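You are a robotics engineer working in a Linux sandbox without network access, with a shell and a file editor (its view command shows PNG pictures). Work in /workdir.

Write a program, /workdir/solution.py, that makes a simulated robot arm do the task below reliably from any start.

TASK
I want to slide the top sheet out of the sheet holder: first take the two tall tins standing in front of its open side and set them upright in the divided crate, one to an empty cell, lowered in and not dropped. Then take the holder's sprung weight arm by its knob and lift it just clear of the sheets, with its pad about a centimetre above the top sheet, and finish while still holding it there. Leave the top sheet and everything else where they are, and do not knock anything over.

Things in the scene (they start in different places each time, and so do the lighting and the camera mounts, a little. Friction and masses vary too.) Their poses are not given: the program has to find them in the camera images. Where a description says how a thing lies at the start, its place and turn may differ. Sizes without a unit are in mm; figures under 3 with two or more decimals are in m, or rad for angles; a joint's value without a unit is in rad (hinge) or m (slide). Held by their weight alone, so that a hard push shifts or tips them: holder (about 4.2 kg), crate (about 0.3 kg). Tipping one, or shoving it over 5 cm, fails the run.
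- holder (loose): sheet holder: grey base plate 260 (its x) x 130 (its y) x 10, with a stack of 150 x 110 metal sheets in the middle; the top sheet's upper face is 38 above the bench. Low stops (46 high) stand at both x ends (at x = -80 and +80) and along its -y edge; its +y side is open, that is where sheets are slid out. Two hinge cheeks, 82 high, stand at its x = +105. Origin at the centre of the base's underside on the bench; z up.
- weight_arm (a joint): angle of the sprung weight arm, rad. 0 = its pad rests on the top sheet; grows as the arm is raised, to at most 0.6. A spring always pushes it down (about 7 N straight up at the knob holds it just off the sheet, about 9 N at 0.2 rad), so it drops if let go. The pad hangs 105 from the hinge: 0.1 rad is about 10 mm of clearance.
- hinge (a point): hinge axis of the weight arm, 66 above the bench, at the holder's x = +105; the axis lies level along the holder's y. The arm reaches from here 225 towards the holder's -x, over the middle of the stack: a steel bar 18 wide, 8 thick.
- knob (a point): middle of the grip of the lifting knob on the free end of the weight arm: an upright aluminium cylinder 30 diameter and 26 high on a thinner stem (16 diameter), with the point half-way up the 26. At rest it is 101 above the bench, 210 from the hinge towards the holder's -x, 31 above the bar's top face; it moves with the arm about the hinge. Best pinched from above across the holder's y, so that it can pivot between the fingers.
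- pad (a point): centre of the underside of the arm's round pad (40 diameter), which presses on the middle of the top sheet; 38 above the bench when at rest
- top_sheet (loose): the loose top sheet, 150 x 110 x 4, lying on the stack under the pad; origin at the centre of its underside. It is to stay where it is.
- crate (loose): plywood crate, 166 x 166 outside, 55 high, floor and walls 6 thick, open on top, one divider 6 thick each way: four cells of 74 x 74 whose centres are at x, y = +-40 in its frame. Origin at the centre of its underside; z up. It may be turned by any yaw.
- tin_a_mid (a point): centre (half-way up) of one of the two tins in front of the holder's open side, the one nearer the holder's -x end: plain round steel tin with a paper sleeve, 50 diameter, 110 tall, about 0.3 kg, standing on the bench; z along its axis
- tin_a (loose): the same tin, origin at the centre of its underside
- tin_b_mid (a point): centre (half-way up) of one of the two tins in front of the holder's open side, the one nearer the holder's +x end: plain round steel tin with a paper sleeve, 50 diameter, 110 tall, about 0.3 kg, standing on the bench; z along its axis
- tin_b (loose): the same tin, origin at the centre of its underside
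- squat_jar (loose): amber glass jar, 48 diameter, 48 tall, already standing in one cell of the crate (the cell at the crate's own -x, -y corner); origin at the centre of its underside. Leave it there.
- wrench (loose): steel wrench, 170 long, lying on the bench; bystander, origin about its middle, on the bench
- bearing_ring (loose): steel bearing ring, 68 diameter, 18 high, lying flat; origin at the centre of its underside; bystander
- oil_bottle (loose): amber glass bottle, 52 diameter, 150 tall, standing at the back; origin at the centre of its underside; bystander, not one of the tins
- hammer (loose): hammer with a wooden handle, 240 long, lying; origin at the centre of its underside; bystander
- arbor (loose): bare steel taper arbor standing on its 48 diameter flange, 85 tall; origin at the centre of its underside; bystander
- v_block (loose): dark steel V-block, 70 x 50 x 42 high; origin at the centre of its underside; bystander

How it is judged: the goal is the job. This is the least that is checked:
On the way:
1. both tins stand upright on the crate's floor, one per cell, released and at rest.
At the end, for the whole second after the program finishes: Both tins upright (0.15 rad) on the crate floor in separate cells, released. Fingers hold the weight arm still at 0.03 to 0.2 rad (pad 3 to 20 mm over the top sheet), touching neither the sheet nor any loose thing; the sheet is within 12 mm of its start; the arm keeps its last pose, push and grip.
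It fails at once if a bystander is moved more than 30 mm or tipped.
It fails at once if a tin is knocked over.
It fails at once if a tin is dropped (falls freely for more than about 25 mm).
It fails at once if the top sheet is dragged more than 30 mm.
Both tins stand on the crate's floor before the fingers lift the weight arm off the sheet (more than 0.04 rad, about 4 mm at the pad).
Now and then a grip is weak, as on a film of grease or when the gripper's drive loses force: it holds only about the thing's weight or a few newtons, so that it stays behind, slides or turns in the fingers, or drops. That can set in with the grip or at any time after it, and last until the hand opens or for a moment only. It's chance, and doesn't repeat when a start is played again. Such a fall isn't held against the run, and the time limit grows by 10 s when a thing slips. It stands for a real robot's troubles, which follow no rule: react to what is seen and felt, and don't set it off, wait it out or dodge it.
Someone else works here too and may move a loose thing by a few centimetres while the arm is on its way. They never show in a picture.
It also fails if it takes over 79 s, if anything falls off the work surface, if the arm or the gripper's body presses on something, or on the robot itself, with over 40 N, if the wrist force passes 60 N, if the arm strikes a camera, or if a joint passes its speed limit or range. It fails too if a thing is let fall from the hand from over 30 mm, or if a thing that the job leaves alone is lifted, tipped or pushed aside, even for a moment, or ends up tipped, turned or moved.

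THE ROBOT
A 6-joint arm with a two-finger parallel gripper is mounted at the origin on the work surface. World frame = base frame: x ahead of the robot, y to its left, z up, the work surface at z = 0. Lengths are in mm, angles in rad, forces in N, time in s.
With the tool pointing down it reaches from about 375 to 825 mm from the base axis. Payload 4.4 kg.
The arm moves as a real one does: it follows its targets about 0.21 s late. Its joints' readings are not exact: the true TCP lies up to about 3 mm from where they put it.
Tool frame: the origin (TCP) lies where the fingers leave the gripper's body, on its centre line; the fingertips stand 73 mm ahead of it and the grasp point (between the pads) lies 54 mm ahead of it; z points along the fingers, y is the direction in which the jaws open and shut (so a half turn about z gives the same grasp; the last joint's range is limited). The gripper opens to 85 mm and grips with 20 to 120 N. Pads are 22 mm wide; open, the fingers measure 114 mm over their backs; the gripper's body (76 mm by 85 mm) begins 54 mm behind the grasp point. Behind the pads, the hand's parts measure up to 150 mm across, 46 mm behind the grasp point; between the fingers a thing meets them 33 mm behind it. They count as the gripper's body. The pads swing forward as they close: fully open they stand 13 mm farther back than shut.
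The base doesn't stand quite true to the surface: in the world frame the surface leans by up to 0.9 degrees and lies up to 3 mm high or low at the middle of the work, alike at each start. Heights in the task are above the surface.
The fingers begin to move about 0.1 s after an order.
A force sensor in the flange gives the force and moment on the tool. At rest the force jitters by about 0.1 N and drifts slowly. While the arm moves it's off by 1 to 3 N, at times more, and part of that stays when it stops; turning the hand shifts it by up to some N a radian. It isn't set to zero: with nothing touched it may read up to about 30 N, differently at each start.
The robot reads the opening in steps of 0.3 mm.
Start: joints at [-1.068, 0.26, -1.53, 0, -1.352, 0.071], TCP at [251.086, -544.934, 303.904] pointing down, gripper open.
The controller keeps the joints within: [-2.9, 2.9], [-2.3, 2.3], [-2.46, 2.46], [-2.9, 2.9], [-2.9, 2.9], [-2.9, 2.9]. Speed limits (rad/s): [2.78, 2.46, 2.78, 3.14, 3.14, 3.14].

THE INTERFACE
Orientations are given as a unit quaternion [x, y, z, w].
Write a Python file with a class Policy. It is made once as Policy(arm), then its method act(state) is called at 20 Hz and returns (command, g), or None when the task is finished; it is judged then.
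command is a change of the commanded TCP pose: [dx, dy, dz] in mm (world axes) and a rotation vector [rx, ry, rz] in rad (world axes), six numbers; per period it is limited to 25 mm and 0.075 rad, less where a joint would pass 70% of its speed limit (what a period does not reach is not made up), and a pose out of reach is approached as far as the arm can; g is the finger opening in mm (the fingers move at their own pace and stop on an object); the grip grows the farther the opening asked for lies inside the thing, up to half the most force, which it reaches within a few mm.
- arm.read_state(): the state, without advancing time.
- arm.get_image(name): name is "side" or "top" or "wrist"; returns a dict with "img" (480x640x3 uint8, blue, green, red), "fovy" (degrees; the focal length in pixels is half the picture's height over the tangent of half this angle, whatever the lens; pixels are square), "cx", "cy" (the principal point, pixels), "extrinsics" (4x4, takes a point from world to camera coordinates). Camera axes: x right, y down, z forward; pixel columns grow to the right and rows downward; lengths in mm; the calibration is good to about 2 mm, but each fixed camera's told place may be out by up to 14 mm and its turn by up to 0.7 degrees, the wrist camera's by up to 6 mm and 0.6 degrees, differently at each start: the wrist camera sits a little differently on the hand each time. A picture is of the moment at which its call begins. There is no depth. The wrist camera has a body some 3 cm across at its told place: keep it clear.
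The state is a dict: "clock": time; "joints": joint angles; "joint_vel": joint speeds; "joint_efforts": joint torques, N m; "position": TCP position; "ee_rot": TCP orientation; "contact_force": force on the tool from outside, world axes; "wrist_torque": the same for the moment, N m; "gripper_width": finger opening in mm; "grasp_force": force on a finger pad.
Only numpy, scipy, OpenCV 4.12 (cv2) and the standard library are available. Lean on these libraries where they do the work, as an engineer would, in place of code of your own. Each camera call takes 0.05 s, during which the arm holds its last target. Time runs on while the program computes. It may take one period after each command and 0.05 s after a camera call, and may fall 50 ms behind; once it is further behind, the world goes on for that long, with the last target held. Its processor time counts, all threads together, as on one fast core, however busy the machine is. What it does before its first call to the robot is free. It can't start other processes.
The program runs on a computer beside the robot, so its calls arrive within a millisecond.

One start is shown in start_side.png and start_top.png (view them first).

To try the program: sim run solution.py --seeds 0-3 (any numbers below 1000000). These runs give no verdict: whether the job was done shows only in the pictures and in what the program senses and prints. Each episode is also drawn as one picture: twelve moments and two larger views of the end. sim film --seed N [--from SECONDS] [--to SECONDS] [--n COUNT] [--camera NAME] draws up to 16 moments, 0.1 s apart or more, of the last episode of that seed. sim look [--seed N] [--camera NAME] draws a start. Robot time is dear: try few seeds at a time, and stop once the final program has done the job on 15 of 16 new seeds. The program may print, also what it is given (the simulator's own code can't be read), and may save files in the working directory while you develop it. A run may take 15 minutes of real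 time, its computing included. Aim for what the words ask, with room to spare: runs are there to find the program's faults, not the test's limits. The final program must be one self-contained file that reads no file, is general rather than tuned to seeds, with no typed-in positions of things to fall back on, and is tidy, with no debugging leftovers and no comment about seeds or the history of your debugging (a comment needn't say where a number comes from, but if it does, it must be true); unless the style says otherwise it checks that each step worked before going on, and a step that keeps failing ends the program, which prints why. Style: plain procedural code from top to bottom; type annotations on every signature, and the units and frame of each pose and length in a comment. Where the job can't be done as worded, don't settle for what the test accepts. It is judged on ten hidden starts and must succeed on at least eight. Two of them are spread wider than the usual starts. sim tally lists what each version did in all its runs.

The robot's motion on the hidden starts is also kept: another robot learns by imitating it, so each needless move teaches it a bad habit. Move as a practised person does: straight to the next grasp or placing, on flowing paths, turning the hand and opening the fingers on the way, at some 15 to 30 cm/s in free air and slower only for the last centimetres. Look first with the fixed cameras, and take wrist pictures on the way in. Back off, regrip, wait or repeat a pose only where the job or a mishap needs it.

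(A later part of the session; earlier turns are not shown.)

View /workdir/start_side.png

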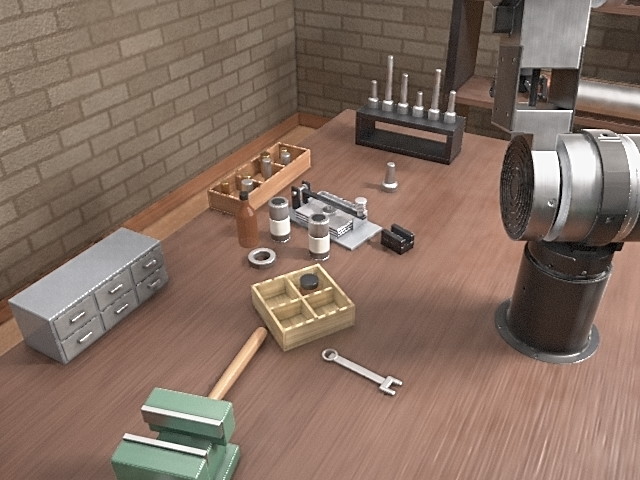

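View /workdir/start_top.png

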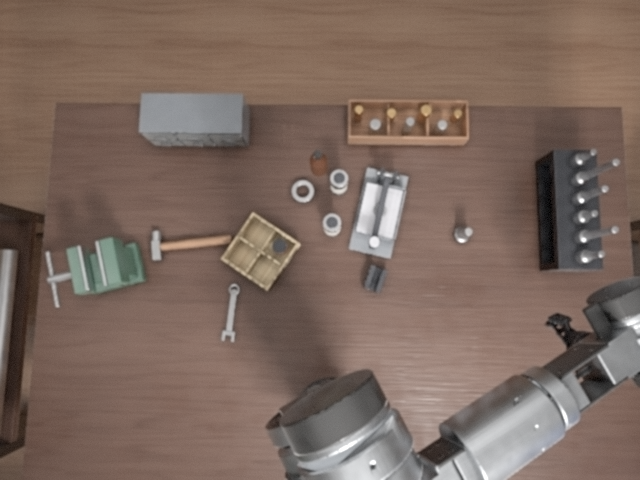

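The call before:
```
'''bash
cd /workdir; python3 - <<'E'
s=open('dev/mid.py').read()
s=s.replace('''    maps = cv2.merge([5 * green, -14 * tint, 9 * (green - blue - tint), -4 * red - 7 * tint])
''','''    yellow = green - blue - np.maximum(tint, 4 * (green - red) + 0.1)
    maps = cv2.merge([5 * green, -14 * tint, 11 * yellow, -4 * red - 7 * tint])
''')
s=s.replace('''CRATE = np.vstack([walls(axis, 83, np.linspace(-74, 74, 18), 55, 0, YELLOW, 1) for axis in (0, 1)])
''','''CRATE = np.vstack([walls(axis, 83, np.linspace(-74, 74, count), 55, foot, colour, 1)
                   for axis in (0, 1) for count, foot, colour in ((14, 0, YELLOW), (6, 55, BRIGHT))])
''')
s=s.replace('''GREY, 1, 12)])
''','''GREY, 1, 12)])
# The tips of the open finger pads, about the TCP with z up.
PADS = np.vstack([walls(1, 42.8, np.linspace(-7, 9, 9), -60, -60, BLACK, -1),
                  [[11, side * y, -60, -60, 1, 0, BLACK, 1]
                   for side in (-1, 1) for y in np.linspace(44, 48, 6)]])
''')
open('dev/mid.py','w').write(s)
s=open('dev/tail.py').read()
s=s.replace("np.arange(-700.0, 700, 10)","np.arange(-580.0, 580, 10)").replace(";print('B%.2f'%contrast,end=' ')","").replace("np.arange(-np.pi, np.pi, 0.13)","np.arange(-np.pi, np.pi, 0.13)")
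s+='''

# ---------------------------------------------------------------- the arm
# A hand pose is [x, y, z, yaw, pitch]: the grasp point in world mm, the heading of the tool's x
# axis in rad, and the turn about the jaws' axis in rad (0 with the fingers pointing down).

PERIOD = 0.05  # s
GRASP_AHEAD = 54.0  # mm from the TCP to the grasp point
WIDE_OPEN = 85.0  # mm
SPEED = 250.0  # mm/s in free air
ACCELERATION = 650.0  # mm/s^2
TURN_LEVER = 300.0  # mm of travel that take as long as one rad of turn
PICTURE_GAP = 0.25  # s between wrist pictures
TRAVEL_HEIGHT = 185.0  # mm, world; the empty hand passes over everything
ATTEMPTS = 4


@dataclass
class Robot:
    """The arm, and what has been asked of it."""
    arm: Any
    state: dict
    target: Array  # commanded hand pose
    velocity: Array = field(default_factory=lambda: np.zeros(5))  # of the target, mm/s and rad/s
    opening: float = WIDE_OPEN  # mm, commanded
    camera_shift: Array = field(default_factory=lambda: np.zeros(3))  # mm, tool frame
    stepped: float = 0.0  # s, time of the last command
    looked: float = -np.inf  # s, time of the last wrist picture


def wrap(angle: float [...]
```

```text
0 0.64, [120, 205]	1 0.68, [248, 93]	2 0.62, [255, 127]	3 0.62, [281, 159]
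4 0.73, [379, 315]	5 0.71, [165, 80]	6 0.54, [213, 99]	7 0.71, [301, 151]
8 0.77, [304, 173]	9 0.72, [263, 121]	10 0.64, [229, 100]	11 0.6, [122, 139]
12 0.66, [186, 165]	13 0.61, [137, 91]	14 0.61, [229, 155]	15 0.64, [210, 85]
16 0.74, [186, 107]	17 0.63, [255, 163]	18 0.65, [166, 75]	19 0.7, [172, 117]
20 0.56, [251, 178]	21 0.61, [140, 103]	22 0.6, [327, 188]	23 0.72, [225, 110]
24 0.72, [202, 156]	25 0.66, [259, 148]	26 0.55, [227, 92]	27 0.66, [187, 88]
28 0.66, [91, 179]	29 0.66, [229, 104]	30 0.79, [260, 114]	31 0.59, [199, 76]
32 0.64, [276, 165]	33 0.7, [190, 74]	34 0.61, [296, 214]	35 0.54, [285, 147]
36 0.74, [233, 148]	37 0.59, [195, 70]	38 0.67, [202, 81]	39 0.74, [242, 118]
seed 0: ran (23.41 s, 0.11 s of it while the program computed)
  peaks (forces smoothed over 0.04 s; joint_speed as a share of its limit): {'wrist_N': 45.69, 'joint_speed': 0.2}
    Stopped: carry.
seed 0 drawn, picture: /workdir/pics/film_44_0.png
1 run
0.00     shift [ 3.75 -2.44  2.64]
0.00 [ 254.7 -539.4  249.4  -64.     0.1] [ 251.  -544.7  249.4] F [  4.    7.3 -12.2] w 85.4/85 gf 0.0 cpu 192
0.26 [ 257.5 -535.4  249.4  -63.1    0.1] [ 251.  -544.7  249.3] F [  3.9   7.5 -12.1] w 85.4/85 gf 0.0 cpu 1
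0.31 [ 261.2 -530.   249.4  -61.8    0.1] [ 250.9 -544.7  249.3] F [  4.1   7.2 -12.3] w 85.4/85 gf 0.0 cpu 1
0.36 [ 265.8 -523.4  249.4  -60.3    0.1] [ 251.2 -544.5  249.3] F [  3.4   7.1 -12.1] w 84.9/85 gf 0.0 cpu 1
0.41 [ 271.4 -515.4  249.4  -58.4    0.1] [ 252.5 -543.4  249.3] F [  2.7   6.2 -11.8] w 84.9/85 gf 0.0 cpu 1
0.46 [ 277.9 -506.   249.4  -56.3    0. ] [ 254.6 -540.4  248.9] F [  2.7   6.1 -12.1] w 84.9/85 gf 0.0 cpu 1
0.51 [ 285.1 -495.8  249.4  -53.9    0. ] [ 257.5 -535.4  248.3] F [  2.5   6.9 -12.5] w 84.9/85 gf 0.0 cpu 1
0.56 [ 292.3 -485.5  249.4  -51.5    0. ] [ 261.5 -529.2  247.8] F [  2.2   7.5 -13.3] w 84.9/85 gf 0.0 cpu 1
0.61 [ 299.4 -475.3  249.4  -49.1    0. ] [ 266.6 -522.   247.6] F [  2.3   6.8 -12.1] w 84.9/85 gf 0.0 cpu 1
0.66 [ 306.6 -465.1  249.4  -46.7    0. ] [ 272.3 -513.5  248. ] F [  2.2   7.5 -12.4] w 84.9/85 gf 0.0 cpu 2
0.71 [ 313.7 -454.8  249.4  -44.3    0. ] [ 278.6 -504.5  248.8] F [  1.2   6.6 -12. ] w 84.9/85 gf 0.0 cpu 1
0.76 [ 320.9 -444.6  249.4  -41.9    0. ] [ 285.3 -495.1  249.7] F [  0.4   5.8 -11.5] w 84.9/85 gf 0.0 cpu 1
0.81 [ 328.  -434.3  249.4  -39.6    0. ] [ 292.3 -485.5  250.6] F [  1.2   6.5 -12.5] w 84.9/85 gf 0.0 cpu 1
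0.86 [ 335.2 -424.1  249.4  -37.2    0. ] [ 299.4 -475.7  251.3] F [  2.8   5.2 -12.4] w 84.9/85 gf 0.0 cpu 1
0.91 [ 342.3 -413.8  249.4  -34.8    0. ] [ 306.5 -465.7  251.7] F [  1.7   6.3 -13.3] w 84.9/85 gf 0.0 cpu 1
0.96 [ 349.5 -403.6  249.4  -32.4    0. ] [ 313.6 -455.6  251.9] F [  0.9   6.5 -12.7] w 84.9/85 gf 0.0 cpu 1
1.01 [ 356.7 -393.3  249.4  -30.     0. ] [ 320.7 -445.4  251.9] F [  2.3   7.5 -12.9] w 84.9/85 gf 0.0 cpu 2
1.06 [ 363.8 -383.1  249.4  -27.6    0. ] [ 327.7 -435.1  251.8] F [  1.1   7.8 -12.3] w 84.9/85 gf 0.0 cpu 1
1.11 [ 371.  -372.8  249.4  -25.2    0. ] [ 334.8 -424.9  251.7] F [  1.5   7.6 -13. ] w 84.9/85 gf 0.0 cpu 1
1.16 [ 378.1 -362.6  249.4  -22.8    0. ] [ 341.9 -414.6  251.6] F [  1.3   7.  -12.2] w 84.9/85 gf 0.0 cpu 1
1.21 [ 385.3 -352.3  249.4  -20.5    0. ] [ 349.  -404.4  251.5] F [  1.8   7.8 -12.9] w 84.9/85 gf 0.0 cpu 1
1.26 [ 392.4 -342.1  249.4  -18.1    0. ] [ 356.1 -394.2  251.5] F [  0.3   7.  -12.4] w 84.9/85 gf 0.0 cpu 1
1.31 [ 399.6 -331.8  249.4  -15.7    0. ] [ 363.2 -383.9  251.4] F [ -1.3   7.4 -13. ] w 84.9/85 gf 0.0 cpu 1
1.36 [ 406.8 -321.6  249.4  -13.3    0. ] [ 370.3 -373.7  251.5] F [  0.1   8.6 -13.5] w 84.9/85 gf 0.0 cpu 1
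1.41 [ 413.9 -311.3  249.4  -11.1    0. ] [ 377.4 -363.5  251.5] F [  0.1   7.7 -13. ] w 84.9/85 gf 0.0 cpu 1
1.46 [ 421.1 -301.1  249.4   -9.2    0. ] [ 384.5 -353.2  251.5] F [  0.2   5.9 -13.3] w 84.9/85 gf 0.0 cpu 1
1.51 [ 428.2 -290.8  249.4   -7.5    0. ] [ 391.6 -343.   251.5] F [  0.8   6.6 -12.9] w 84.9/85 gf 0.0 cpu 1
1.56 [ 435.4 -280.6  249.4   -6.     0. ] [ 398.7 -332.8  251.5] F [ -1.5   6.8 -12.2] w 84.9/85 gf 0.0 cpu 1
1.61 [ 442.5 -270.3  248.8   -4.7    0. ] [ 405.8 -322.5  251.5] F [ -0.3   7.3 -11.8] w 84.9/85 gf 0.0 cpu 1
1.66 [ 449.7 -260.1  247.    -3.6    0. ] [ 412.8 -312.3  251.5] F [ -0.4   6.2 -11.9] w 84.9/85 gf 0.0 cpu 1
1.71 [ 456.9 -249.8  244.7   -2.7    0. ] [ 420.  -302.1  251.4] F [  0.    6.2 -12.6] w 84.9/85 gf 0.0 cpu 1
1.76 [ 470.8 -229.8  239.6   -1.4    0. ] [ 427.1 -291.9  251.4] F [ -1.1   6.2 -13.7] w 84.9/85 gf 0.0 cpu 33
1.86 [ 478.  -219.6  236.7   -1.     0. ] [ 441.4 -271.9  251.4] F [  0.2   5.1 -12.7] w 84.9/85 gf 0.0 cpu 1
1.91 [ 485.1 -209.3  233.6   -0.8    0. ] [ 447.7 -262.9  251.3] F [ -0.8   4.8 -12.3] w 84.9/85 gf 0.0 cpu 1
1.96 [ 492.3 -199.1  230.6   -0.7    0. ] [ 454.3 -253.6  250.5] F [ -0.5   4.1 -12.3] w 84.9/85 gf 0.0 cpu 1
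2.01     follow tin a [589.   -71.82   0.56   0.  ] 0.79 0.34
2.01 [ 506.1 -179.3  224.6   -0.7    0. ] [ 461.4 -243.3  248.8] F [ -0.9   4.6 -11.7] w 84.9/85 gf 0.0 cpu 28
2.11 [ 513.3 -169.   221.5   -0.7    0. ] [ 474.4 -221.6  242.2] F [ -0.7   6.3 -12.2] w 84.9/85 gf 0.0 cpu 1
2.16 [ 520.4 -158.8  218.3   -0.7    0. ] [ 479.7 -211.8  238.2] F [ -1.8   5.3 -12.7] w 84.9/85 gf 0.0 cpu 1
2.21 [ 527.6 -148.5  215.2   -0.7    0. ] [ 485.3 -201.8  233.9] F [ -3.7   5.1 -12.3] w 84.9/85 gf 0.0 cpu 1
2.26     follow tin a [600.35 -36.51  -2.07   0.  ] 1.00 0.75
2.26 [ 540.8 -128.2  209.4   -0.7    0. ] [ 491.8 -191.4  230. ] F [ -1.1   5.6 -11.9] w 84.9/85 gf 0.0 cpu 26
2.36 [ 547.6 -117.7  206.4   -0.7    0. ] [ 506.2 -170.4  223.5] F [ -1.6   6.3 -13. ] w 84.9/85 gf 0.0 cpu 2
2.41 [ 554.4 -107.3  203.3   -0.7    0. ] [ 512.7 -161.1  220.6] F [ -0.8   4.9 -12.8] w 84.9/85 gf 0.0 cpu 1
2.46 [561.2 -96.8 200.2  -0.7   0. ] [ 519.5 -151.5  217.8] F [ -1.5   5.  -13. ] w 84.9/85 gf 0.0 cpu 1
2.51     follow tin a [599.92 -35.91  -3.76   0.  ] 1.00 0.75
2.51 [573.9 -76.8 194.   -0.7   0. ] [ 526.6 -141.1  214.9] F [ -2.3   4.1 -13. ] w 84.9/85 gf 0.0 cpu 23
2.61 [579.4 -68.2 191.   -0.7   0. ] [ 540.7 -119.8  209. ] F [ -0.8   5.3 -12.6] w 84.9/85 gf 0.0 cpu 1
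2.66 [584.  -60.9 186.4  -0.7   0. ] [ 546.8 -110.2  206. ] F [ -1.4   5.2 -12.3] w 84.9/85 gf 0.0 cpu 2
2.71 [587.8 -55.  180.1  -0.7   0. ] [ 553.  -100.5  203. ] F [ -1.4   5.7 -13.3] w 84.9/85 gf 0.0 cpu 1
2.76     follow tin a [599.37 -36.09  -4.53   0.  ] 1.00 0.83
2.76 [593.9 -45.  161.   -0.7  -0. ] [559.5 -90.5 200. ] F [ -0.1   6.7 -13.4] w 84.9/85 gf 0.0 cpu 23
2.86 [596.1 -41.4 153.2  -0.7  -0. ] [572.  -72.  192.8] F [ -1.2   5.8 -11.8] w 84.9/85 gf 0.0 cpu 2
2.91 [597.5 -39.2 146.7  -0.7  -0. ] [577.3 -64.9 188.3] F [ -0.7   4.8 -12. ] w 84.9/85 gf 0.0 cpu 1
2.96 [598.3 -37.8 138.7  -0.7  -0. ] [583.  -58.7 182.7] F [ -1.2   5.6 -11.1] w 84.9/85 gf 0.0 cpu 1
3.01     follow tin a [598.75 -36.47  -4.95   0.  ] 1.00 0.94
3.01     follow tin b [ 714.2  -126.2    -6.97   -0.  ] 0.58 0.73
3.01 [598.7 -36.5 117.7  -0.7  -0. ] [587.7 -53.2 175.2] F [ -2.2   4.4 -11.4] w 84.9/85 gf 0.0 cpu 30
3.11 [598.7 -36.5 108.8  -0.7  -0. ] [592.9 -44.9 157.2] F [  0.3   6.9 -12.6] w 84.9/85 gf 0.0 cpu 1
3.16 [598.7 -36.5 101.5  -0.7  -0. ] [594.5 -42.2 148.6] F [ -1.9   5.7 -13. ] w 84.9/85 gf 0.0 cpu 1
3.21 [598.7 -36.5  95.8  -0.7  -0. ] [597.5 -40.4 140.6] F [ -1.5   5.  -12.5] w 84.9/85 gf 0.0 cpu 1
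3.26     follow tin a [598.4  -36.88  -5.07   0.  ] 0.63 0.94
3.26     follow tin b [ 713.85 -127.27   -7.69   -0.  ] 0.58 0.77
3.26 [598.4 -36.9  86.3  -0.7   0. ] [600.8 -39.2 133. ] F [ -0.2   6.2 -11.7] w 84.9/85 gf 0.0 cpu 34
3.36 [598.4 -36.9  83.2  -0.7   0. ] [603.1 -37.9 116.8] F [ -1.    4.5 -12.7] w 84.9/85 gf 0.0 cpu 1
3.41 [598.4 -36.9  81.7  -0.7   0. ] [602.2 -37.6 109. ] F [ -2.    5.3 -12.3] w 84.9/85 gf 0.0 cpu 1
3.46 [598.4 -36.9  80.8  -0.7   0. ] [601.  -37.5 101.9] F [ -1.1   6.3 -11.8] w 84.9/85 gf 0.0 cpu 1
3.51 [598.4 -36.9  79.9  -0.7   0. ] [599.8 -37.5  95.6] F [ -0.4   6.  -13.4] w 84.9/85 gf 0.0 cpu 22
3.61 [598.4 -36.9  79.9  -0.7   0. ] [598.1 -37.5  86.9] F [ -1.4   5.5 -14. ] w 84.9/85 gf 0.0 cpu 1
3.66 [598.4 -36.9  79.9  -0.7   0. ] [598.  -37.5  84.6] F [ -1.2   5.2 -13. ] w 84.9/85 gf 0.0 cpu 1
3.71 [598.4 -36.9  79.9  -0.7   0. ] [598.4 -37.4  83.4] F [ -1.1   5.3 -12.6] w 84.9/38 gf 0.0 cpu 2
3.76 [598.4 -36.9  79.9  -0.7   0. ] [598.9 -37.3  82.9] F [ -1.1   5.6 -12.4] w 84.9/38 gf 0.0 cpu 1
3.81 [598.4 -36.9  79.9  -0.7   0. ] [599.3 -37.2  82.7] F [ -1.2   5.2 -12.8] w 84.9/38 gf 0.0 cpu 1
3.86 [598.4 -36.9  79.9  -0.7   0. ] [599.6 -37.1  82.8] F [ -1.3   5.1 -12.1] w 79.4/38 gf 0.0 cpu 1
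3.91 [598.4 -36.9  79.9  -0.7   0. ] [599.8 -37.2  82.7] F [ -1.    5.6 -12.5] w 72.9/38 gf 0.0 cpu 1
3.96 [598.4 -36.9  79.9  -0.7   0. ] [600.  -37.1  82.8] F [ -1.3   5.4 -12.1] w 65.8/38 gf 0.0 cpu 1
4.01 [598.4 -36.9  79.9  -0.7   0. ] [600.1 -37.1  82.8] F [ -1.2   5.9 -12.1] w 58.7/38 gf 0.0 cpu 1
4.06 [598.4 -36.9  79.9  -0.7   0. ] [599.8 -37.1  82.5] F [ -1.3   5.8 -11.7] w 51.1/38 gf 0.0 cpu 1
4.11     held [  5.29   0.21 -46.39   0.  ] 0.63 0.21
4.11     follow crate [506.59 182.71   0.11   5.78] 0.04 1.00
4.11     hang [  0.     0.   -87.66]
4.11 [598.4 -36.9  86.4  -0.7   0. ] [599.9 -37.1  82.6] F [-4.7  8.4 32.1] w 48.9/38 gf 60.0 cpu 40
4.21 [598.4 -36.9  91.3  -0.7   0. ] [599.9 -37.   82.6] F [-5.3  6.4 33.3] w 48.9/38 gf 59.8 cpu 1
4.26 [598.4 -36.9  97.8  -0.7   0. ] [599.9 -37.   82.6] F [-5.   6.4 33.2] w 48.9/38 gf 59.8 cpu 2
4.31 [598.4 -36.9 105.9  -0.7   0. ] [599.9 -37.   82.6] F [-5.1  6.5 33. ] w 48.9/38 gf 59.8 cpu 1
4.36     held [  3.59  -0.38 -51.31   0.  ] 0.67 0.26
4.36     follow crate [507.35 183.85   0.05   5.78] 0.05 1.00
4.36     hang [  0.     0.   -87.66]
4.36 [598.4 -36.9 128.2  -0.7   0. ] [599.7 -37.   82.7] F [1.6 5.5 7. ] w 48.9/38 gf 58.2 cpu 39
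4.46 [597.9 -35.3 137.7  -0.7   0. ] [595.6 -37.   85.3] F [ -0.    5.7 -15.2] w 48.9/38 gf 62.1 cpu 1
4.51 [596.9 -32.3 145.6  -0.7   0. ] [592.9 -37.   88.5] F [ -0.6   5.3 -16.6] w 48.9/38 gf 62.2 cpu 1
4.56 [595.3 -27.6 151.9  -0.7   0. ] [590.5 -37.1  94.5] F [ -1.3   6.7 -17.4] w 48.9/38 gf 62.2 cpu 1
4.61     held [  6.3    1.23 -41.73  -0.  ] 0.62 0.28
4.61     follow crate [507.71 188.89  -2.16   5.8 ] 0.11 0.89
4.61     hang [  0.     0.   -87.66]
4.61 [590.2 -12.2 162.4  -0.7   0. ] [590.2 -36.8 103.7] F [ -1.9   5.8 -15.9] w 48.9/38 gf 62.2 cpu 39
4.71 [587.2  -2.9 166.1  -0.7   0. ] [593.1 -34.1 125.9] F [ -1.3   4.3 -13.8] w 48.9/38 gf 62.2 cpu 1
4.76 [583.6   7.9 168.1  -0.7   0. ] [594.3 -31.5 136.4] F [ -0.6   3.7 -14.6] w 48.9/38 gf 62.2 cpu 2
4.81 [579.7  19.7 169.4  -0.7   0. ] [594.4 -26.9 145.5] F [ -0.7   3.3 -14.4] w 48.9/38 gf 62.1 cpu 1
4.86     held [  6.65  -2.89 -40.06  -0.  ] 0.62 0.31
4.86     follow crate [514.87 203.53  -2.37   5.8 ] 0.20 1.00
4.86     hang [  0.     0.   -87.66]
4.86 [571.9  43.3 170.7  -0.7   0. ] [593.7 -20.1 153.6] F [ -0.9   3.4 -15.3] w 48.9/38 gf 62.1 cpu 37
4.96 [567.9  55.2 170.7  -0.7   0. ] [592.8  -1.6 167.5] F [ -0.5   5.5 -13.4] w 48.9/38 gf 62.1 cpu 2
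5.01 [564.   67.1 170.7  -0.7   0. ] [590.4   8.1 171.4] F [  0.5   4.1 -13.8] w 48.9/38 gf 62.1 cpu 2
5.06 [560.1  78.9 170.7  -0.7   0. ] [586.7  18.6 173.2] F [ -0.4   3.6 -15. ] w 48.9/38 gf 62.1 cpu 2
5.11     held [  6.98   0.94 -40.74  -0.  ] 0.62 0.22
5.11     follow crate [515.12 203.45  -2.77   5.8 ] 0.26 1.00
5.11     hang [  0.     0.   -87.66]
5.11 [552.3 102.6 170.7  -0.7   0. ] [582.2  30.3 173.8] F [ -2.1   4.6 -15.4] w 48.9/38 gf 62.1 cpu 40
5.21 [548.4 114.5 170.7  -0.7   0. ] [572.7  54.6 173.8] F [ -1.1   4.9 -15.4] w 48.9/38 gf 62.1 cpu 2
5.26 [544.4 126.3 170.7  -0.7   0. ] [568.5  65.5 174. ] F [ -0.6   3.8 -14.1] w 48.9/38 gf 62.2 cpu 1
5.31 [540.5 138.2 170.7  -0.7   0. ] [564.6  76.7 174.2] F [ -0.1   3.6 -16. ] w 48.9/38 gf 62.2 cpu 1
5.36     held [  5.97  -0.89 -44.31   0.  ] 0.62 0.28
5.36     follow crate [516.16 203.45  -0.32   5.8 ] 0.44 0.94
5.36     hang [  0.     0.   -87.66]
5.36 [532.7 161.8 170.7  -0.7   0. ] [560.4  88.9 174.3] F [ -0.8   5.2 -13.9] w 48.9/38 gf 62.2 cpu 38
5.46 [528.8 173.7 170.7  -0.7   0. ] [551.7 113.5 174.4] F [ -2.    5.8 -14.5] w 48.9/38 gf 62.2 cpu 2
5.51 [524.8 185.6 170.7  -0.7   0. ] [547.8 124.4 174.5] F [ -1.4   3.9 -14.3] w 48.9/38 gf 62.2 cpu 1
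5.56 [521.  197.1 170.7  -0.7   0. ] [543.8 135.7 174.5] F [ -0.8   4.7 -13.6] w 48.9/38 gf 62.2 cpu 1
5.61     held [  5.13  -4.32 -43.13  -0.  ] 0.63 0.24
5.61     follow crate [515.45 203.23   0.2    5.8 ] 0.56 0.93
5.61     hang [  0.     0.   -87.66]
5.61 [513.3 217.9 170.9  -0.7   0. ] [539.6 147.9 174.5] F [ -0.8   5.5 -14.3] w 48.9/38 gf 62.2 cpu 50
5.71 [510.  226.7 169.3  -0.7   0. ] [531.2 172.5 174.5] F [ -0.3   4.8 -13.6] w 48.9/38 gf 62.2 cpu 2
5.76 [507.3 234.1 166.2  -0.7   0. ] [527.5 183.3 174.5] F [ -0.9   4.5 -14.7] w 48.9/38 gf 62.2 cpu 1
5.81 [505.2 239.9 162.4  -0.7   0. ] [523.6 194.  174.4] F [ -0.2   5.4 -14.4] w 48.9/38 gf 62.2 cpu 1
5.86     held [  5.6   -3.19 -43.1   -0.  ] 0.65 0.32
5.86     follow crate [515.66 203.19   0.34   5.8 ] 0.65 0.92
5.86     hang [  0.     0.   -87.66]
5.86 [501.6 249.7 156.8  -0.7   0. ] [519.5 204.7 174.5] F [ -0.6   4.8 -14.5] w 48.9/38 gf 62.2 cpu 40
5.96 [500.3 253.  155.6  -0.7   0. ] [511.9 224.  174.4] F [ -1.3   5.9 -13.8] w 48.9/38 gf 62.2 cpu 2
6.01 [499.7 254.9 155.2  -0.7   0. ] [510.1 231.9 173.8] F [ -0.9   6.5 -13.6] w 48.9/38 gf 62.2 cpu 2
6.06 [499.2 256.  153.3  -0.7   0. ] [508.6 238.5 172. ] F [ -0.1   6.1 -13.9] w 48.9/38 gf 62.2 cpu 1
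6.11     held [  8.46  -0.26 -37.87  -0.  ] 0.62 0.22
6.11     follow crate [515.21 203.67   0.46   5.8 ] 0.66 0.87
6.11     hang [  0.     0.   -87.66]
6.11 [498.3 257.7 142.8  -0.7   0. ] [506.4 243.6 168.8] F [ -0.9   6.  -13.6] w 48.9/38 gf 62.2 cpu 46
6.21 [498.3 257.7 136.   -0.7   0. ] [502.  250.3 160.7] F [ -1.6   5.1 -14.4] w 48.9/38 gf 62.2 cpu 2
6.26 [498.3 257.7 127.5  -0.7   0. ] [500.6 252.2 156.9] F [ -2.1   5.1 -14.3] w 48.9/38 gf 62.2 cpu 1
6.31 [498.3 257.7 119.3  -0.7   0. ] [500.2 254.  152.9] F [ -2.    5.3 -14. ] w 48.9/38 gf 62.2 cpu 2
6.36     held [  5.19  -0.6  -46.49   0.  ] 0.67 0.31
6.36     follow crate [514.93 203.68  -0.04   5.8 ] 0.66 0.89
6.36     hang [  0.     0.   -87.66]
6.36 [498.  257.7 106.8  -0.7   0. ] [500.3 255.4 148.3] F [ -1.    5.2 -13.7] w 48.9/38 gf 62.2 cpu 38
6.46 [498.  257.7 102.1  -0.7   0. ] [499.8 256.6 136.3] F [ -1.1   5.6 -14.5] w 48.9/38 gf 62.2 cpu 2
6.51 [498.  257.7  99.1  -0.7   0. ] [499.  256.5 129.6] F [ -2.8   5.  -14.5] w 48.9/38 gf 62.2 cpu 1
6.56 [498.  257.7  97.7  -0.7   0. ] [498.6 256.6 122.6] F [ -2.5   4.4 -14.6] w 48.9/38 gf 62.2 cpu 1
6.61 [498.  257.7  96.8  -0.7   0. ] [498.2 256.5 115.7] F [ -1.3   5.6 -14.9] w 48.9/38 gf 62.2 cpu 1
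6.66 [498.  257.7  96.2  -0.7   0. ] [497.5 256.3 109.3] F [  0.1   6.1 -14.7] w 48.9/38 gf 62.2 cpu 1
6.71 [498.  257.7  95.6  -0.7   0. ] [496.8 256.2 104. ] F [ -0.4   5.7 -14.5] w 48.9/38 gf 62.2 cpu 2
< truncated lines 168-352 >
...pu 1
14.91 [532.2 148.   93.1 -23.6   0. ] [531.5 147.   97.9] F [ -0.1   6.4 -16.7] w 48.9/38 gf 62.4 cpu 1
14.96 [532.2 148.   92.5 -23.6   0. ] [532.2 147.4  97.4] F [ -0.    7.2 -16. ] w 48.9/38 gf 62.4 cpu 1
15.01 [532.2 148.   91.9 -23.6   0. ] [532.8 147.7  97.1] F [ -0.3   6.8 -16. ] w 48.9/38 gf 62.4 cpu 1
15.06 [532.2 148.   91.3 -23.6   0. ] [533.2 147.9  96.9] F [ -0.1   7.1 -15.7] w 48.9/38 gf 62.4 cpu 2
15.11 [532.2 148.   90.7 -23.6   0. ] [533.5 148.   96.7] F [ -0.    6.9 -15.7] w 48.9/38 gf 62.4 cpu 2
15.16 [532.2 148.   90.1 -23.6   0. ] [533.6 148.1  96.3] F [ -0.5   6.7 -15.8] w 48.9/38 gf 62.4 cpu 2
15.21 [532.2 148.   89.5 -23.6   0. ] [533.6 148.1  95.7] F [ -0.1   6.4 -15.3] w 48.9/38 gf 62.4 cpu 2
15.26 [532.2 148.   88.9 -23.6   0. ] [533.5 148.1  94.8] F [ -0.    6.6 -15.8] w 48.9/38 gf 62.4 cpu 1
15.31 [532.2 148.   88.3 -23.6   0. ] [533.2 148.   93.7] F [  0.2   6.5 -15.9] w 48.9/38 gf 62.4 cpu 2
15.36 [532.2 148.   87.7 -23.6   0. ] [533.  147.9  92.5] F [  0.5   6.4 -16.3] w 48.9/38 gf 62.4 cpu 2
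15.41 [532.2 148.   87.3 -23.6   0. ] [532.7 147.8  91.4] F [  0.2   6.4 -15.7] w 48.9/38 gf 62.4 cpu 1
15.46 [532.2 148.   87.  -23.6   0. ] [532.5 147.7  90.3] F [  0.4   7.3 -15.5] w 48.9/38 gf 62.4 cpu 1
15.51 [532.2 148.   87.  -23.6   0. ] [532.4 147.7  89.4] F [  0.1   6.6 -16. ] w 48.9/38 gf 62.4 cpu 1
15.56 [532.2 148.   86.9 -23.6   0. ] [532.3 147.6  88.7] F [  0.3   6.  -15.9] w 48.9/38 gf 62.4 cpu 1
15.61 [532.2 148.   86.9 -23.6   0. ] [532.2 147.6  88.1] F [  0.6   6.6 -15.9] w 48.9/38 gf 62.4 cpu 1
15.66 [532.2 148.   86.9 -23.6   0. ] [532.3 147.6  87.8] F [  1.3   6.8 -16.5] w 48.9/38 gf 62.4 cpu 1
15.71 [532.2 148.   86.9 -23.6   0. ] [532.2 147.6  87.6] F [  1.3   7.3 -15.6] w 48.9/38 gf 62.4 cpu 2
15.76 [532.2 148.   86.9 -23.6   0. ] [532.3 147.6  87.6] F [  1.5   7.2 -15.7] w 48.9/38 gf 62.4 cpu 1
15.81 [532.2 148.   86.9 -23.6   0. ] [532.4 147.7  87.6] F [  0.9   6.7 -16. ] w 48.9/38 gf 62.4 cpu 1
15.86 [532.2 148.   86.9 -23.6   0. ] [532.4 147.7  87.6] F [  0.7   7.  -16. ] w 48.9/38 gf 62.4 cpu 1
15.91 [532.2 148.   86.9 -23.6   0. ] [532.5 147.7  87.6] F [  0.6   7.5 -16. ] w 48.9/38 gf 62.4 cpu 1
15.96 [532.2 148.   86.9 -23.6   0. ] [532.5 147.7  87.6] F [  0.7   7.2 -15.9] w 48.9/38 gf 62.4 cpu 1
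16.01 [532.2 148.   86.9 -23.6   0. ] [532.5 147.7  87.6] F [  0.7   7.4 -15.9] w 48.9/38 gf 62.4 cpu 1
16.06 [532.2 148.   86.9 -23.6   0. ] [532.5 147.7  87.6] F [  1.    7.2 -16.1] w 48.9/38 gf 62.4 cpu 1
16.11 [532.2 148.   86.9 -23.6   0. ] [532.5 147.7  87.6] F [  0.6   7.1 -16.2] w 48.9/38 gf 62.4 cpu 1
16.16 [532.2 148.   86.9 -23.6   0. ] [532.5 147.7  87.6] F [  0.8   7.5 -16.1] w 48.9/38 gf 62.4 cpu 2
16.21 [532.2 148.   86.9 -23.6   0. ] [532.4 147.9  87.5] F [  0.4   7.  -16. ] w 48.9/38 gf 62.4 cpu 1
16.26 [532.2 148.   86.9 -23.6   0. ] [532.3 148.   87.5] F [  0.5   7.4 -15.5] w 48.9/38 gf 62.4 cpu 1
16.31 [532.2 148.   86.9 -23.6   0. ] [532.3 148.1  87.5] F [  0.3   6.8 -15.4] w 48.9/38 gf 62.4 cpu 1
16.36 [532.2 148.   86.9 -23.6   0. ] [532.3 148.1  87.5] F [  0.6   7.3 -15.4] w 48.9/38 gf 62.4 cpu 2
16.41 [532.2 148.   86.9 -23.6   0. ] [532.3 148.   87.5] F [  0.3   7.1 -15.4] w 48.9/38 gf 62.4 cpu 1
16.46 [532.2 148.   86.9 -23.6   0. ] [532.3 148.   87.5] F [  0.5   7.  -15.4] w 48.9/38 gf 62.4 cpu 2
16.51 [532.2 148.   86.9 -23.6   0. ] [532.3 148.1  87.5] F [  0.3   7.2 -15.6] w 48.9/38 gf 62.4 cpu 2
16.56 [532.2 148.   86.9 -23.6   0. ] [532.3 148.   87.5] F [  0.3   7.  -15.5] w 48.9/38 gf 62.4 cpu 2
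16.61 [532.2 148.   86.9 -23.6   0. ] [532.3 148.1  87.5] F [  0.6   7.2 -15.8] w 48.9/38 gf 62.4 cpu 2
16.66 [532.2 148.   86.9 -23.6   0. ] [532.3 148.1  87.5] F [  0.5   7.1 -15.4] w 48.9/38 gf 62.4 cpu 1
16.71 [532.2 148.   86.9 -23.6   0. ] [532.3 148.1  87.5] F [  0.7   7.3 -15.3] w 48.9/38 gf 62.4 cpu 2
16.76 [532.2 148.   86.9 -23.6   0. ] [532.3 148.   87.5] F [  0.3   7.3 -15.5] w 48.9/38 gf 62.4 cpu 1
16.81 [532.2 148.   86.9 -23.6   0. ] [532.3 148.1  87.5] F [  0.1   7.5 -15.6] w 48.9/38 gf 62.4 cpu 2
16.86 [532.2 148.   86.9 -23.6   0. ] [532.4 148.1  87.5] F [  0.4   7.1 -15.4] w 48.9/38 gf 62.4 cpu 2
16.91 [532.2 148.   86.9 -23.6   0. ] [532.4 148.1  87.5] F [  0.6   7.1 -15.3] w 48.9/38 gf 62.4 cpu 2
16.96 [532.2 148.   86.9 -23.6   0. ] [532.3 148.1  87.5] F [  0.4   7.2 -15.5] w 48.9/38 gf 62.4 cpu 2
17.01 [532.2 148.   86.9 -23.6   0. ] [532.4 148.1  87.5] F [  0.5   7.2 -15.5] w 48.9/38 gf 62.4 cpu 2
17.06 [532.2 148.   86.9 -23.6   0. ] [532.3 148.1  87.5] F [  0.5   7.4 -15.3] w 48.9/38 gf 62.4 cpu 2
17.11 [532.2 148.   86.9 -23.6   0. ] [532.3 148.   87.5] F [  0.3   7.2 -15.3] w 48.9/38 gf 62.4 cpu 2
17.16 [532.2 148.   86.9 -23.6   0. ] [532.3 148.1  87.5] F [  0.3   7.1 -15.4] w 48.9/38 gf 62.4 cpu 2
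17.21 [532.2 148.   86.9 -23.6   0. ] [532.4 148.1  87.5] F [  0.6   7.2 -15.7] w 48.9/38 gf 62.4 cpu 2
17.26 [532.2 148.   86.9 -23.6   0. ] [532.3 148.   87.5] F [  0.5   7.3 -15.3] w 48.9/38 gf 62.4 cpu 1
17.31 [532.2 148.   86.9 -23.6   0. ] [532.4 148.1  87.5] F [  0.2   7.1 -15.6] w 48.9/38 gf 62.4 cpu 1
17.36 [532.2 148.   86.9 -23.6   0. ] [532.3 148.1  87.5] F [  0.2   7.  -15.5] w 48.9/38 gf 62.4 cpu 1
17.41 [532.2 148.   86.9 -23.6   0. ] [532.3 148.   87.5] F [  0.7   7.2 -15.6] w 48.9/38 gf 62.4 cpu 2
17.46 [532.2 148.   86.9 -23.6   0. ] [532.3 148.1  87.5] F [  0.4   7.3 -15.5] w 48.9/38 gf 62.4 cpu 1
17.51 [532.2 148.   86.9 -23.6   0. ] [532.3 148.   87.5] F [  0.4   6.8 -15.5] w 48.9/38 gf 62.4 cpu 2
17.56 [532.2 148.   86.9 -23.6   0. ] [532.4 148.   87.5] F [  0.2   6.9 -15.5] w 48.9/38 gf 62.4 cpu 2
17.61 [532.2 148.   86.9 -23.6   0. ] [532.4 148.1  87.6] F [  0.2   7.5 -15.4] w 48.9/38 gf 62.4 cpu 1
17.66 [532.2 148.   86.9 -23.6   0. ] [532.3 148.   87.5] F [  0.3   7.2 -15.5] w 48.9/38 gf 62.4 cpu 1
17.71 [532.2 148.   86.9 -23.6   0. ] [532.3 148.1  87.5] F [  0.2   6.9 -15.6] w 48.9/38 gf 62.4 cpu 2
17.76 [532.2 148.   86.9 -23.6   0. ] [532.3 148.   87.5] F [  0.3   7.1 -15.3] w 48.9/38 gf 62.4 cpu 2
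17.81 [532.2 148.   86.9 -23.6   0. ] [532.3 148.1  87.5] F [  0.3   7.3 -15.7] w 48.9/38 gf 62.4 cpu 2
17.86 [532.2 148.   86.9 -23.6   0. ] [532.3 148.   87.5] F [  0.5   7.3 -15.8] w 48.9/38 gf 62.4 cpu 1
17.91 [532.2 148.   86.9 -23.6   0. ] [532.3 148.1  87.5] F [  0.2   7.1 -15.7] w 48.9/38 gf 62.4 cpu 1
17.96 [532.2 148.   86.9 -23.6   0. ] [532.4 148.1  87.5] F [  0.5   6.9 -15.8] w 48.9/38 gf 62.4 cpu 1
18.01 [532.2 148.   86.9 -23.6   0. ] [532.4 148.1  87.6] F [  0.4   7.  -15.3] w 48.9/38 gf 62.4 cpu 1
18.06 [532.2 148.   86.9 -23.6   0. ] [532.3 148.1  87.5] F [  0.5   7.  -15.8] w 48.9/38 gf 62.4 cpu 2
18.11 [532.2 148.   86.9 -23.6   0. ] [532.3 148.   87.5] F [  0.4   7.2 -15.6] w 48.9/38 gf 62.4 cpu 1
18.16 [532.2 148.   86.9 -23.6   0. ] [532.4 148.1  87.5] F [  0.4   7.1 -15.4] w 48.9/38 gf 62.4 cpu 1
18.21 [532.2 148.   86.9 -23.6   0. ] [532.4 148.1  87.5] F [  0.1   7.2 -15.7] w 48.9/38 gf 62.4 cpu 1
18.26 [532.2 148.   86.9 -23.6   0. ] [532.3 148.1  87.5] F [  0.5   7.1 -15.4] w 48.9/38 gf 62.4 cpu 2
18.31 [532.2 148.   86.9 -23.6   0. ] [532.3 148.1  87.5] F [  0.3   6.9 -15.2] w 48.9/38 gf 62.4 cpu 2
18.36 [532.2 148.   86.9 -23.6   0. ] [532.3 148.   87.5] F [  0.4   7.2 -15.5] w 48.9/38 gf 62.4 cpu 1
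18.41 [532.2 148.   86.9 -23.6   0. ] [532.3 148.1  87.5] F [  0.5   7.  -15.5] w 48.9/38 gf 62.4 cpu 1
18.46 [532.2 148.   86.9 -23.6   0. ] [532.3 148.1  87.5] F [  0.3   7.1 -15.6] w 48.9/38 gf 62.4 cpu 1
18.51 [532.2 148.   86.9 -23.6   0. ] [532.3 148.   87.5] F [  0.3   7.3 -15.4] w 48.9/38 gf 62.4 cpu 2
18.56 [532.2 148.   86.9 -23.6   0. ] [532.4 148.1  87.5] F [  0.1   7.  -15.6] w 48.9/38 gf 62.4 cpu 2
18.61 [532.2 148.   86.9 -23.6   0. ] [532.4 148.1  87.5] F [  0.1   6.8 -15.4] w 48.9/38 gf 62.4 cpu 1
18.66 [532.2 148.   86.9 -23.6   0. ] [532.3 148.1  87.5] F [  0.6   7.1 -15.9] w 48.9/38 gf 62.4 cpu 1
18.71 [532.2 148.   86.9 -23.6   0. ] [532.3 148.1  87.5] F [  0.4   7.3 -15.4] w 48.9/38 gf 62.4 cpu 2
18.76 [532.2 148.   86.9 -23.6   0. ] [532.3 148.1  87.5] F [  0.3   7.2 -15.6] w 48.9/38 gf 62.4 cpu 1
18.81 [532.2 148.   86.9 -23.6   0. ] [532.3 148.   87.5] F [  0.5   7.  -15.3] w 48.9/38 gf 62.4 cpu 1
18.86 [532.2 148.   86.9 -23.6   0. ] [532.3 148.1  87.5] F [  0.4   7.3 -15.4] w 48.9/38 gf 62.4 cpu 1
18.91 [532.2 148.   86.9 -23.6   0. ] [532.3 148.1  87.5] F [  0.5   7.1 -15.5] w 48.9/38 gf 62.4 cpu 2
18.96 [532.2 148.   86.9 -23.6   0. ] [532.3 148.   87.5] F [  0.3   6.9 -15.4] w 48.9/38 gf 62.4 cpu 2
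19.01 [532.2 148.   86.9 -23.6   0. ] [532.4 148.1  87.5] F [  0.3   7.1 -15.8] w 48.9/38 gf 62.4 cpu 2
19.06 [532.2 148.   86.9 -23.6   0. ] [532.3 148.   87.5] F [  0.2   7.  -15.3] w 48.9/38 gf 62.4 cpu 1
19.11 [532.2 148.   86.9 -23.6   0. ] [532.3 148.1  87.5] F [  0.5   6.9 -15.4] w 48.9/38 gf 62.4 cpu 1
19.16 [532.2 148.   86.9 -23.6   0. ] [532.3 148.1  87.5] F [  0.3   7.1 -15.5] w 48.9/38 gf 62.4 cpu 2
19.21 [532.2 148.   86.9 -23.6   0. ] [532.3 148.1  87.5] F [  0.4   7.  -15.8] w 48.9/38 gf 62.4 cpu 1
19.26 [532.2 148.   86.9 -23.6   0. ] [532.3 148.1  87.5] F [  0.3   7.2 -15.6] w 48.9/38 gf 62.4 cpu 1
19.31 [532.2 148.   86.9 -23.6   0. ] [532.3 148.1  87.5] F [  0.5   7.1 -15.6] w 48.9/38 gf 62.4 cpu 2
19.36 [532.2 148.   86.9 -23.6   0. ] [532.4 148.   87.5] F [  0.    7.1 -15.9] w 48.9/38 gf 62.4 cpu 1
19.41 [532.2 148.   86.9 -23.6   0. ] [532.3 148.1  87.5] F [  0.3   7.2 -15.4] w 48.9/38 gf 62.4 cpu 2
19.46 [532.2 148.   86.9 -23.6   0. ] [532.3 148.   87.5] F [  0.3   7.1 -15.4] w 48.9/38 gf 62.4 cpu 1
19.51 [532.2 148.   86.9 -23.6   0. ] [532.4 148.   87.5] F [  0.4   6.9 -15.6] w 48.9/38 gf 62.4 cpu 1
19.56 [532.2 148.   86.9 -23.6   0. ] [532.3 148.   87.5] F [  0.6   7.  -15.3] w 48.9/38 gf 62.4 cpu 1
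19.61 [532.2 148.   86.9 -23.6   0. ] [532.3 148.   87.5] F [  0.4   7.2 -15.7] w 48.9/38 gf 62.4 cpu 1
19.66 [532.2 148.   86.9 -23.6   0. ] [532.3 148.   87.5] F [  0.3   7.4 -15.5] w 48.9/38 gf 62.4 cpu 1
19.71 [532.2 148.   86.9 -23.6   0. ] [532.4 148.   87.5] F [  0.3   7.2 -15.3] w 48.9/38 gf 62.4 cpu 1
19.76 [532.2 148.   86.9 -23.6   0. ] [532.3 148.   87.5] F [  0.5   7.2 -15.9] w 48.9/38 gf 62.4 cpu 1
19.81 [532.2 148.   86.9 -23.6   0. ] [532.3 148.1  87.5] F [  0.8   7.2 -15.7] w 48.9/38 gf 62.4 cpu 1
19.86 [532.2 148.   86.9 -23.6   0. ] [532.3 148.1  87.5] F [  0.6   7.1 -15.2] w 48.9/38 gf 62.4 cpu 1
19.91 [532.2 148.   86.9 -23.6   0. ] [532.3 148.1  87.5] F [  0.4   7.1 -15.6] w 48.9/38 gf 62.4 cpu 1
19.96 [532.2 148.   86.9 -23.6   0. ] [532.3 148.1  87.5] F [  0.5   7.2 -15.4] w 48.9/38 gf 62.4 cpu 1
20.01 [532.2 148.   86.9 -23.6   0. ] [532.3 148.   87.5] F [  0.2   7.2 -15.8] w 48.9/38 gf 62.4 cpu 1
20.06 [532.2 148.   86.9 -23.6   0. ] [532.3 148.   87.5] F [  0.7   6.9 -15.4] w 48.9/38 gf 62.4 cpu 1
20.11 [532.2 148.   86.9 -23.6   0. ] [532.4 148.1  87.5] F [  0.7   6.9 -15.5] w 48.9/38 gf 62.4 cpu 1
20.16 [532.2 148.   86.9 -23.6   0. ] [532.3 148.   87.5] F [  0.7   7.3 -15.6] w 48.9/38 gf 62.4 cpu 1
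20.21 [532.2 148.   86.9 -23.6   0. ] [532.3 148.1  87.5] F [  0.5   7.3 -15.7] w 48.9/38 gf 62.4 cpu 1
20.26 [532.2 148.   86.9 -23.6   0. ] [532.3 148.   87.5] F [  0.6   7.4 -15.4] w 48.9/38 gf 62.4 cpu 1
20.31 [532.2 148.   86.9 -23.6   0. ] [532.3 148.1  87.5] F [  0.3   7.4 -15.5] w 48.9/38 gf 62.4 cpu 1
20.36 [532.2 148.   86.9 -23.6   0. ] [532.3 148.   87.5] F [  0.4   7.4 -15.5] w 48.9/38 gf 62.4 cpu 2
20.41 [532.2 148.   86.9 -23.6   0. ] [532.3 148.1  87.5] F [  0.2   7.5 -15.4] w 48.9/38 gf 62.4 cpu 2
20.46 [532.2 148.   86.9 -23.6   0. ] [532.3 148.1  87.5] F [  0.5   7.1 -15.5] w 48.9/38 gf 62.4 cpu 1
20.51 [532.2 148.   86.9 -23.6   0. ] [532.3 148.1  87.5] F [  0.6   7.2 -15.6] w 48.9/38 gf 62.4 cpu 1
20.56 [532.2 148.   86.9 -23.6   0. ] [532.3 148.   87.5] F [  0.5   7.1 -15.5] w 48.9/38 gf 62.4 cpu 1
20.61 [532.2 148.   86.9 -23.6   0. ] [532.4 148.   87.5] F [  0.5   7.1 -15.4] w 48.9/38 gf 62.4 cpu 1
20.66 [532.2 148.   86.9 -23.6   0. ] [532.3 148.1  87.5] F [  0.4   7.2 -15.7] w 48.9/38 gf 62.4 cpu 1
20.71 [532.2 148.   86.9 -23.6   0. ] [532.3 148.1  87.5] F [  0.5   7.4 -15.7] w 48.9/38 gf 62.4 cpu 1
20.76 [532.2 148.   86.9 -23.6   0. ] [532.4 148.1  87.5] F [  0.9   7.1 -15.5] w 48.9/38 gf 62.4 cpu 1
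20.81 [532.2 148.   86.9 -23.6   0. ] [532.3 148.   87.5] F [  0.3   7.2 -15.7] w 48.9/38 gf 62.4 cpu 1
20.86 [532.2 148.   86.9 -23.6   0. ] [532.3 148.   87.5] F [  0.6   7.  -15.4] w 48.9/38 gf 62.4 cpu 1
20.91 [532.2 148.   86.9 -23.6   0. ] [532.3 148.1  87.5] F [  0.5   7.3 -15.5] w 48.9/38 gf 62.4 cpu 1
20.96 [532.2 148.   86.9 -23.6   0. ] [532.3 148.1  87.5] F [  0.6   7.2 -15.4] w 48.9/38 gf 62.4 cpu 1
21.01 [532.2 148.   86.9 -23.6   0. ] [532.3 148.   87.5] F [  0.3   7.2 -15.6] w 48.9/38 gf 62.4 cpu 1
21.06 [532.2 148.   86.9 -23.6   0. ] [532.3 148.1  87.5] F [  0.5   7.  -15.4] w 48.9/38 gf 62.4 cpu 1
21.11 [532.2 148.   86.9 -23.6   0. ] [532.3 148.   87.5] F [  0.4   6.9 -15.3] w 48.9/38 gf 62.4 cpu 1
21.16 [532.2 148.   86.9 -23.6   0. ] [532.3 148.   87.5] F [  0.5   7.  -15.7] w 48.9/38 gf 62.4 cpu 1
21.21 [532.2 148.   86.9 -23.6   0. ] [532.4 148.1  87.5] F [  0.3   7.1 -15.7] w 48.9/38 gf 62.4 cpu 1
21.26 [532.2 148.   86.9 -23.6   0. ] [532.4 148.1  87.5] F [  0.5   7.  -15.6] w 48.9/38 gf 62.4 cpu 1
21.31 [532.2 148.   86.9 -23.6   0. ] [532.4 148.1  87.5] F [  0.3   7.1 -15.9] w 48.9/38 gf 62.4 cpu 1
21.36 [532.2 148.   86.9 -23.6   0. ] [532.3 148.   87.5] F [  0.6   7.2 -15.5] w 48.9/38 gf 62.4 cpu 1
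21.41 [532.2 148.   86.9 -23.6   0. ] [532.4 148.   87.5] F [  0.1   7.6 -15.2] w 48.9/38 gf 62.4 cpu 1
21.46 [532.2 148.   86.9 -23.6   0. ] [532.3 148.1  87.5] F [  0.5   7.5 -15.8] w 48.9/38 gf 62.4 cpu 1
21.51 [532.2 148.   86.9 -23.6   0. ] [532.3 148.1  87.5] F [  0.3   7.3 -15.6] w 48.9/38 gf 62.4 cpu 1
21.56 [532.2 148.   86.9 -23.6   0. ] [532.3 148.1  87.5] F [  0.5   7.2 -15.4] w 48.9/38 gf 62.4 cpu 1
21.61 [532.2 148.   86.9 -23.6   0. ] [532.4 148.1  87.5] F [  0.3   7.2 -15.7] w 48.9/38 gf 62.4 cpu 1
21.66 [532.2 148.   86.9 -23.6   0. ] [532.3 148.   87.5] F [  0.5   7.3 -15.6] w 48.9/38 gf 62.4 cpu 1
21.71 [532.2 148.   86.9 -23.6   0. ] [532.3 148.1  87.5] F [  0.5   7.3 -15.7] w 48.9/38 gf 62.4 cpu 1
21.76 [532.2 148.   86.9 -23.6   0. ] [532.3 148.1  87.5] F [  0.3   7.3 -15.5] w 48.9/38 gf 62.4 cpu 1
21.81 [532.2 148.   86.9 -23.6   0. ] [532.4 148.1  87.5] F [  0.4   7.2 -15.6] w 48.9/38 gf 62.4 cpu 1
21.86 [532.2 148.   86.9 -23.6   0. ] [532.3 148.1  87.5] F [  0.5   6.9 -15.6] w 48.9/38 gf 62.4 cpu 1
21.91 [532.2 148.   86.9 -23.6   0. ] [532.3 148.1  87.5] F [  0.5   7.2 -15.5] w 48.9/38 gf 62.4 cpu 1
21.96 [532.2 148.   86.9 -23.6   0. ] [532.4 148.1  87.5] F [  0.8   7.5 -15.6] w 48.9/38 gf 62.4 cpu 1
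22.01 [532.2 148.   86.9 -23.6   0. ] [532.3 148.1  87.5] F [  0.5   7.3 -15.4] w 48.9/38 gf 62.4 cpu 1
22.06 [532.2 148.   86.9 -23.6   0. ] [532.3 148.1  87.5] F [  0.5   7.4 -15.4] w 48.9/38 gf 62.4 cpu 8
```

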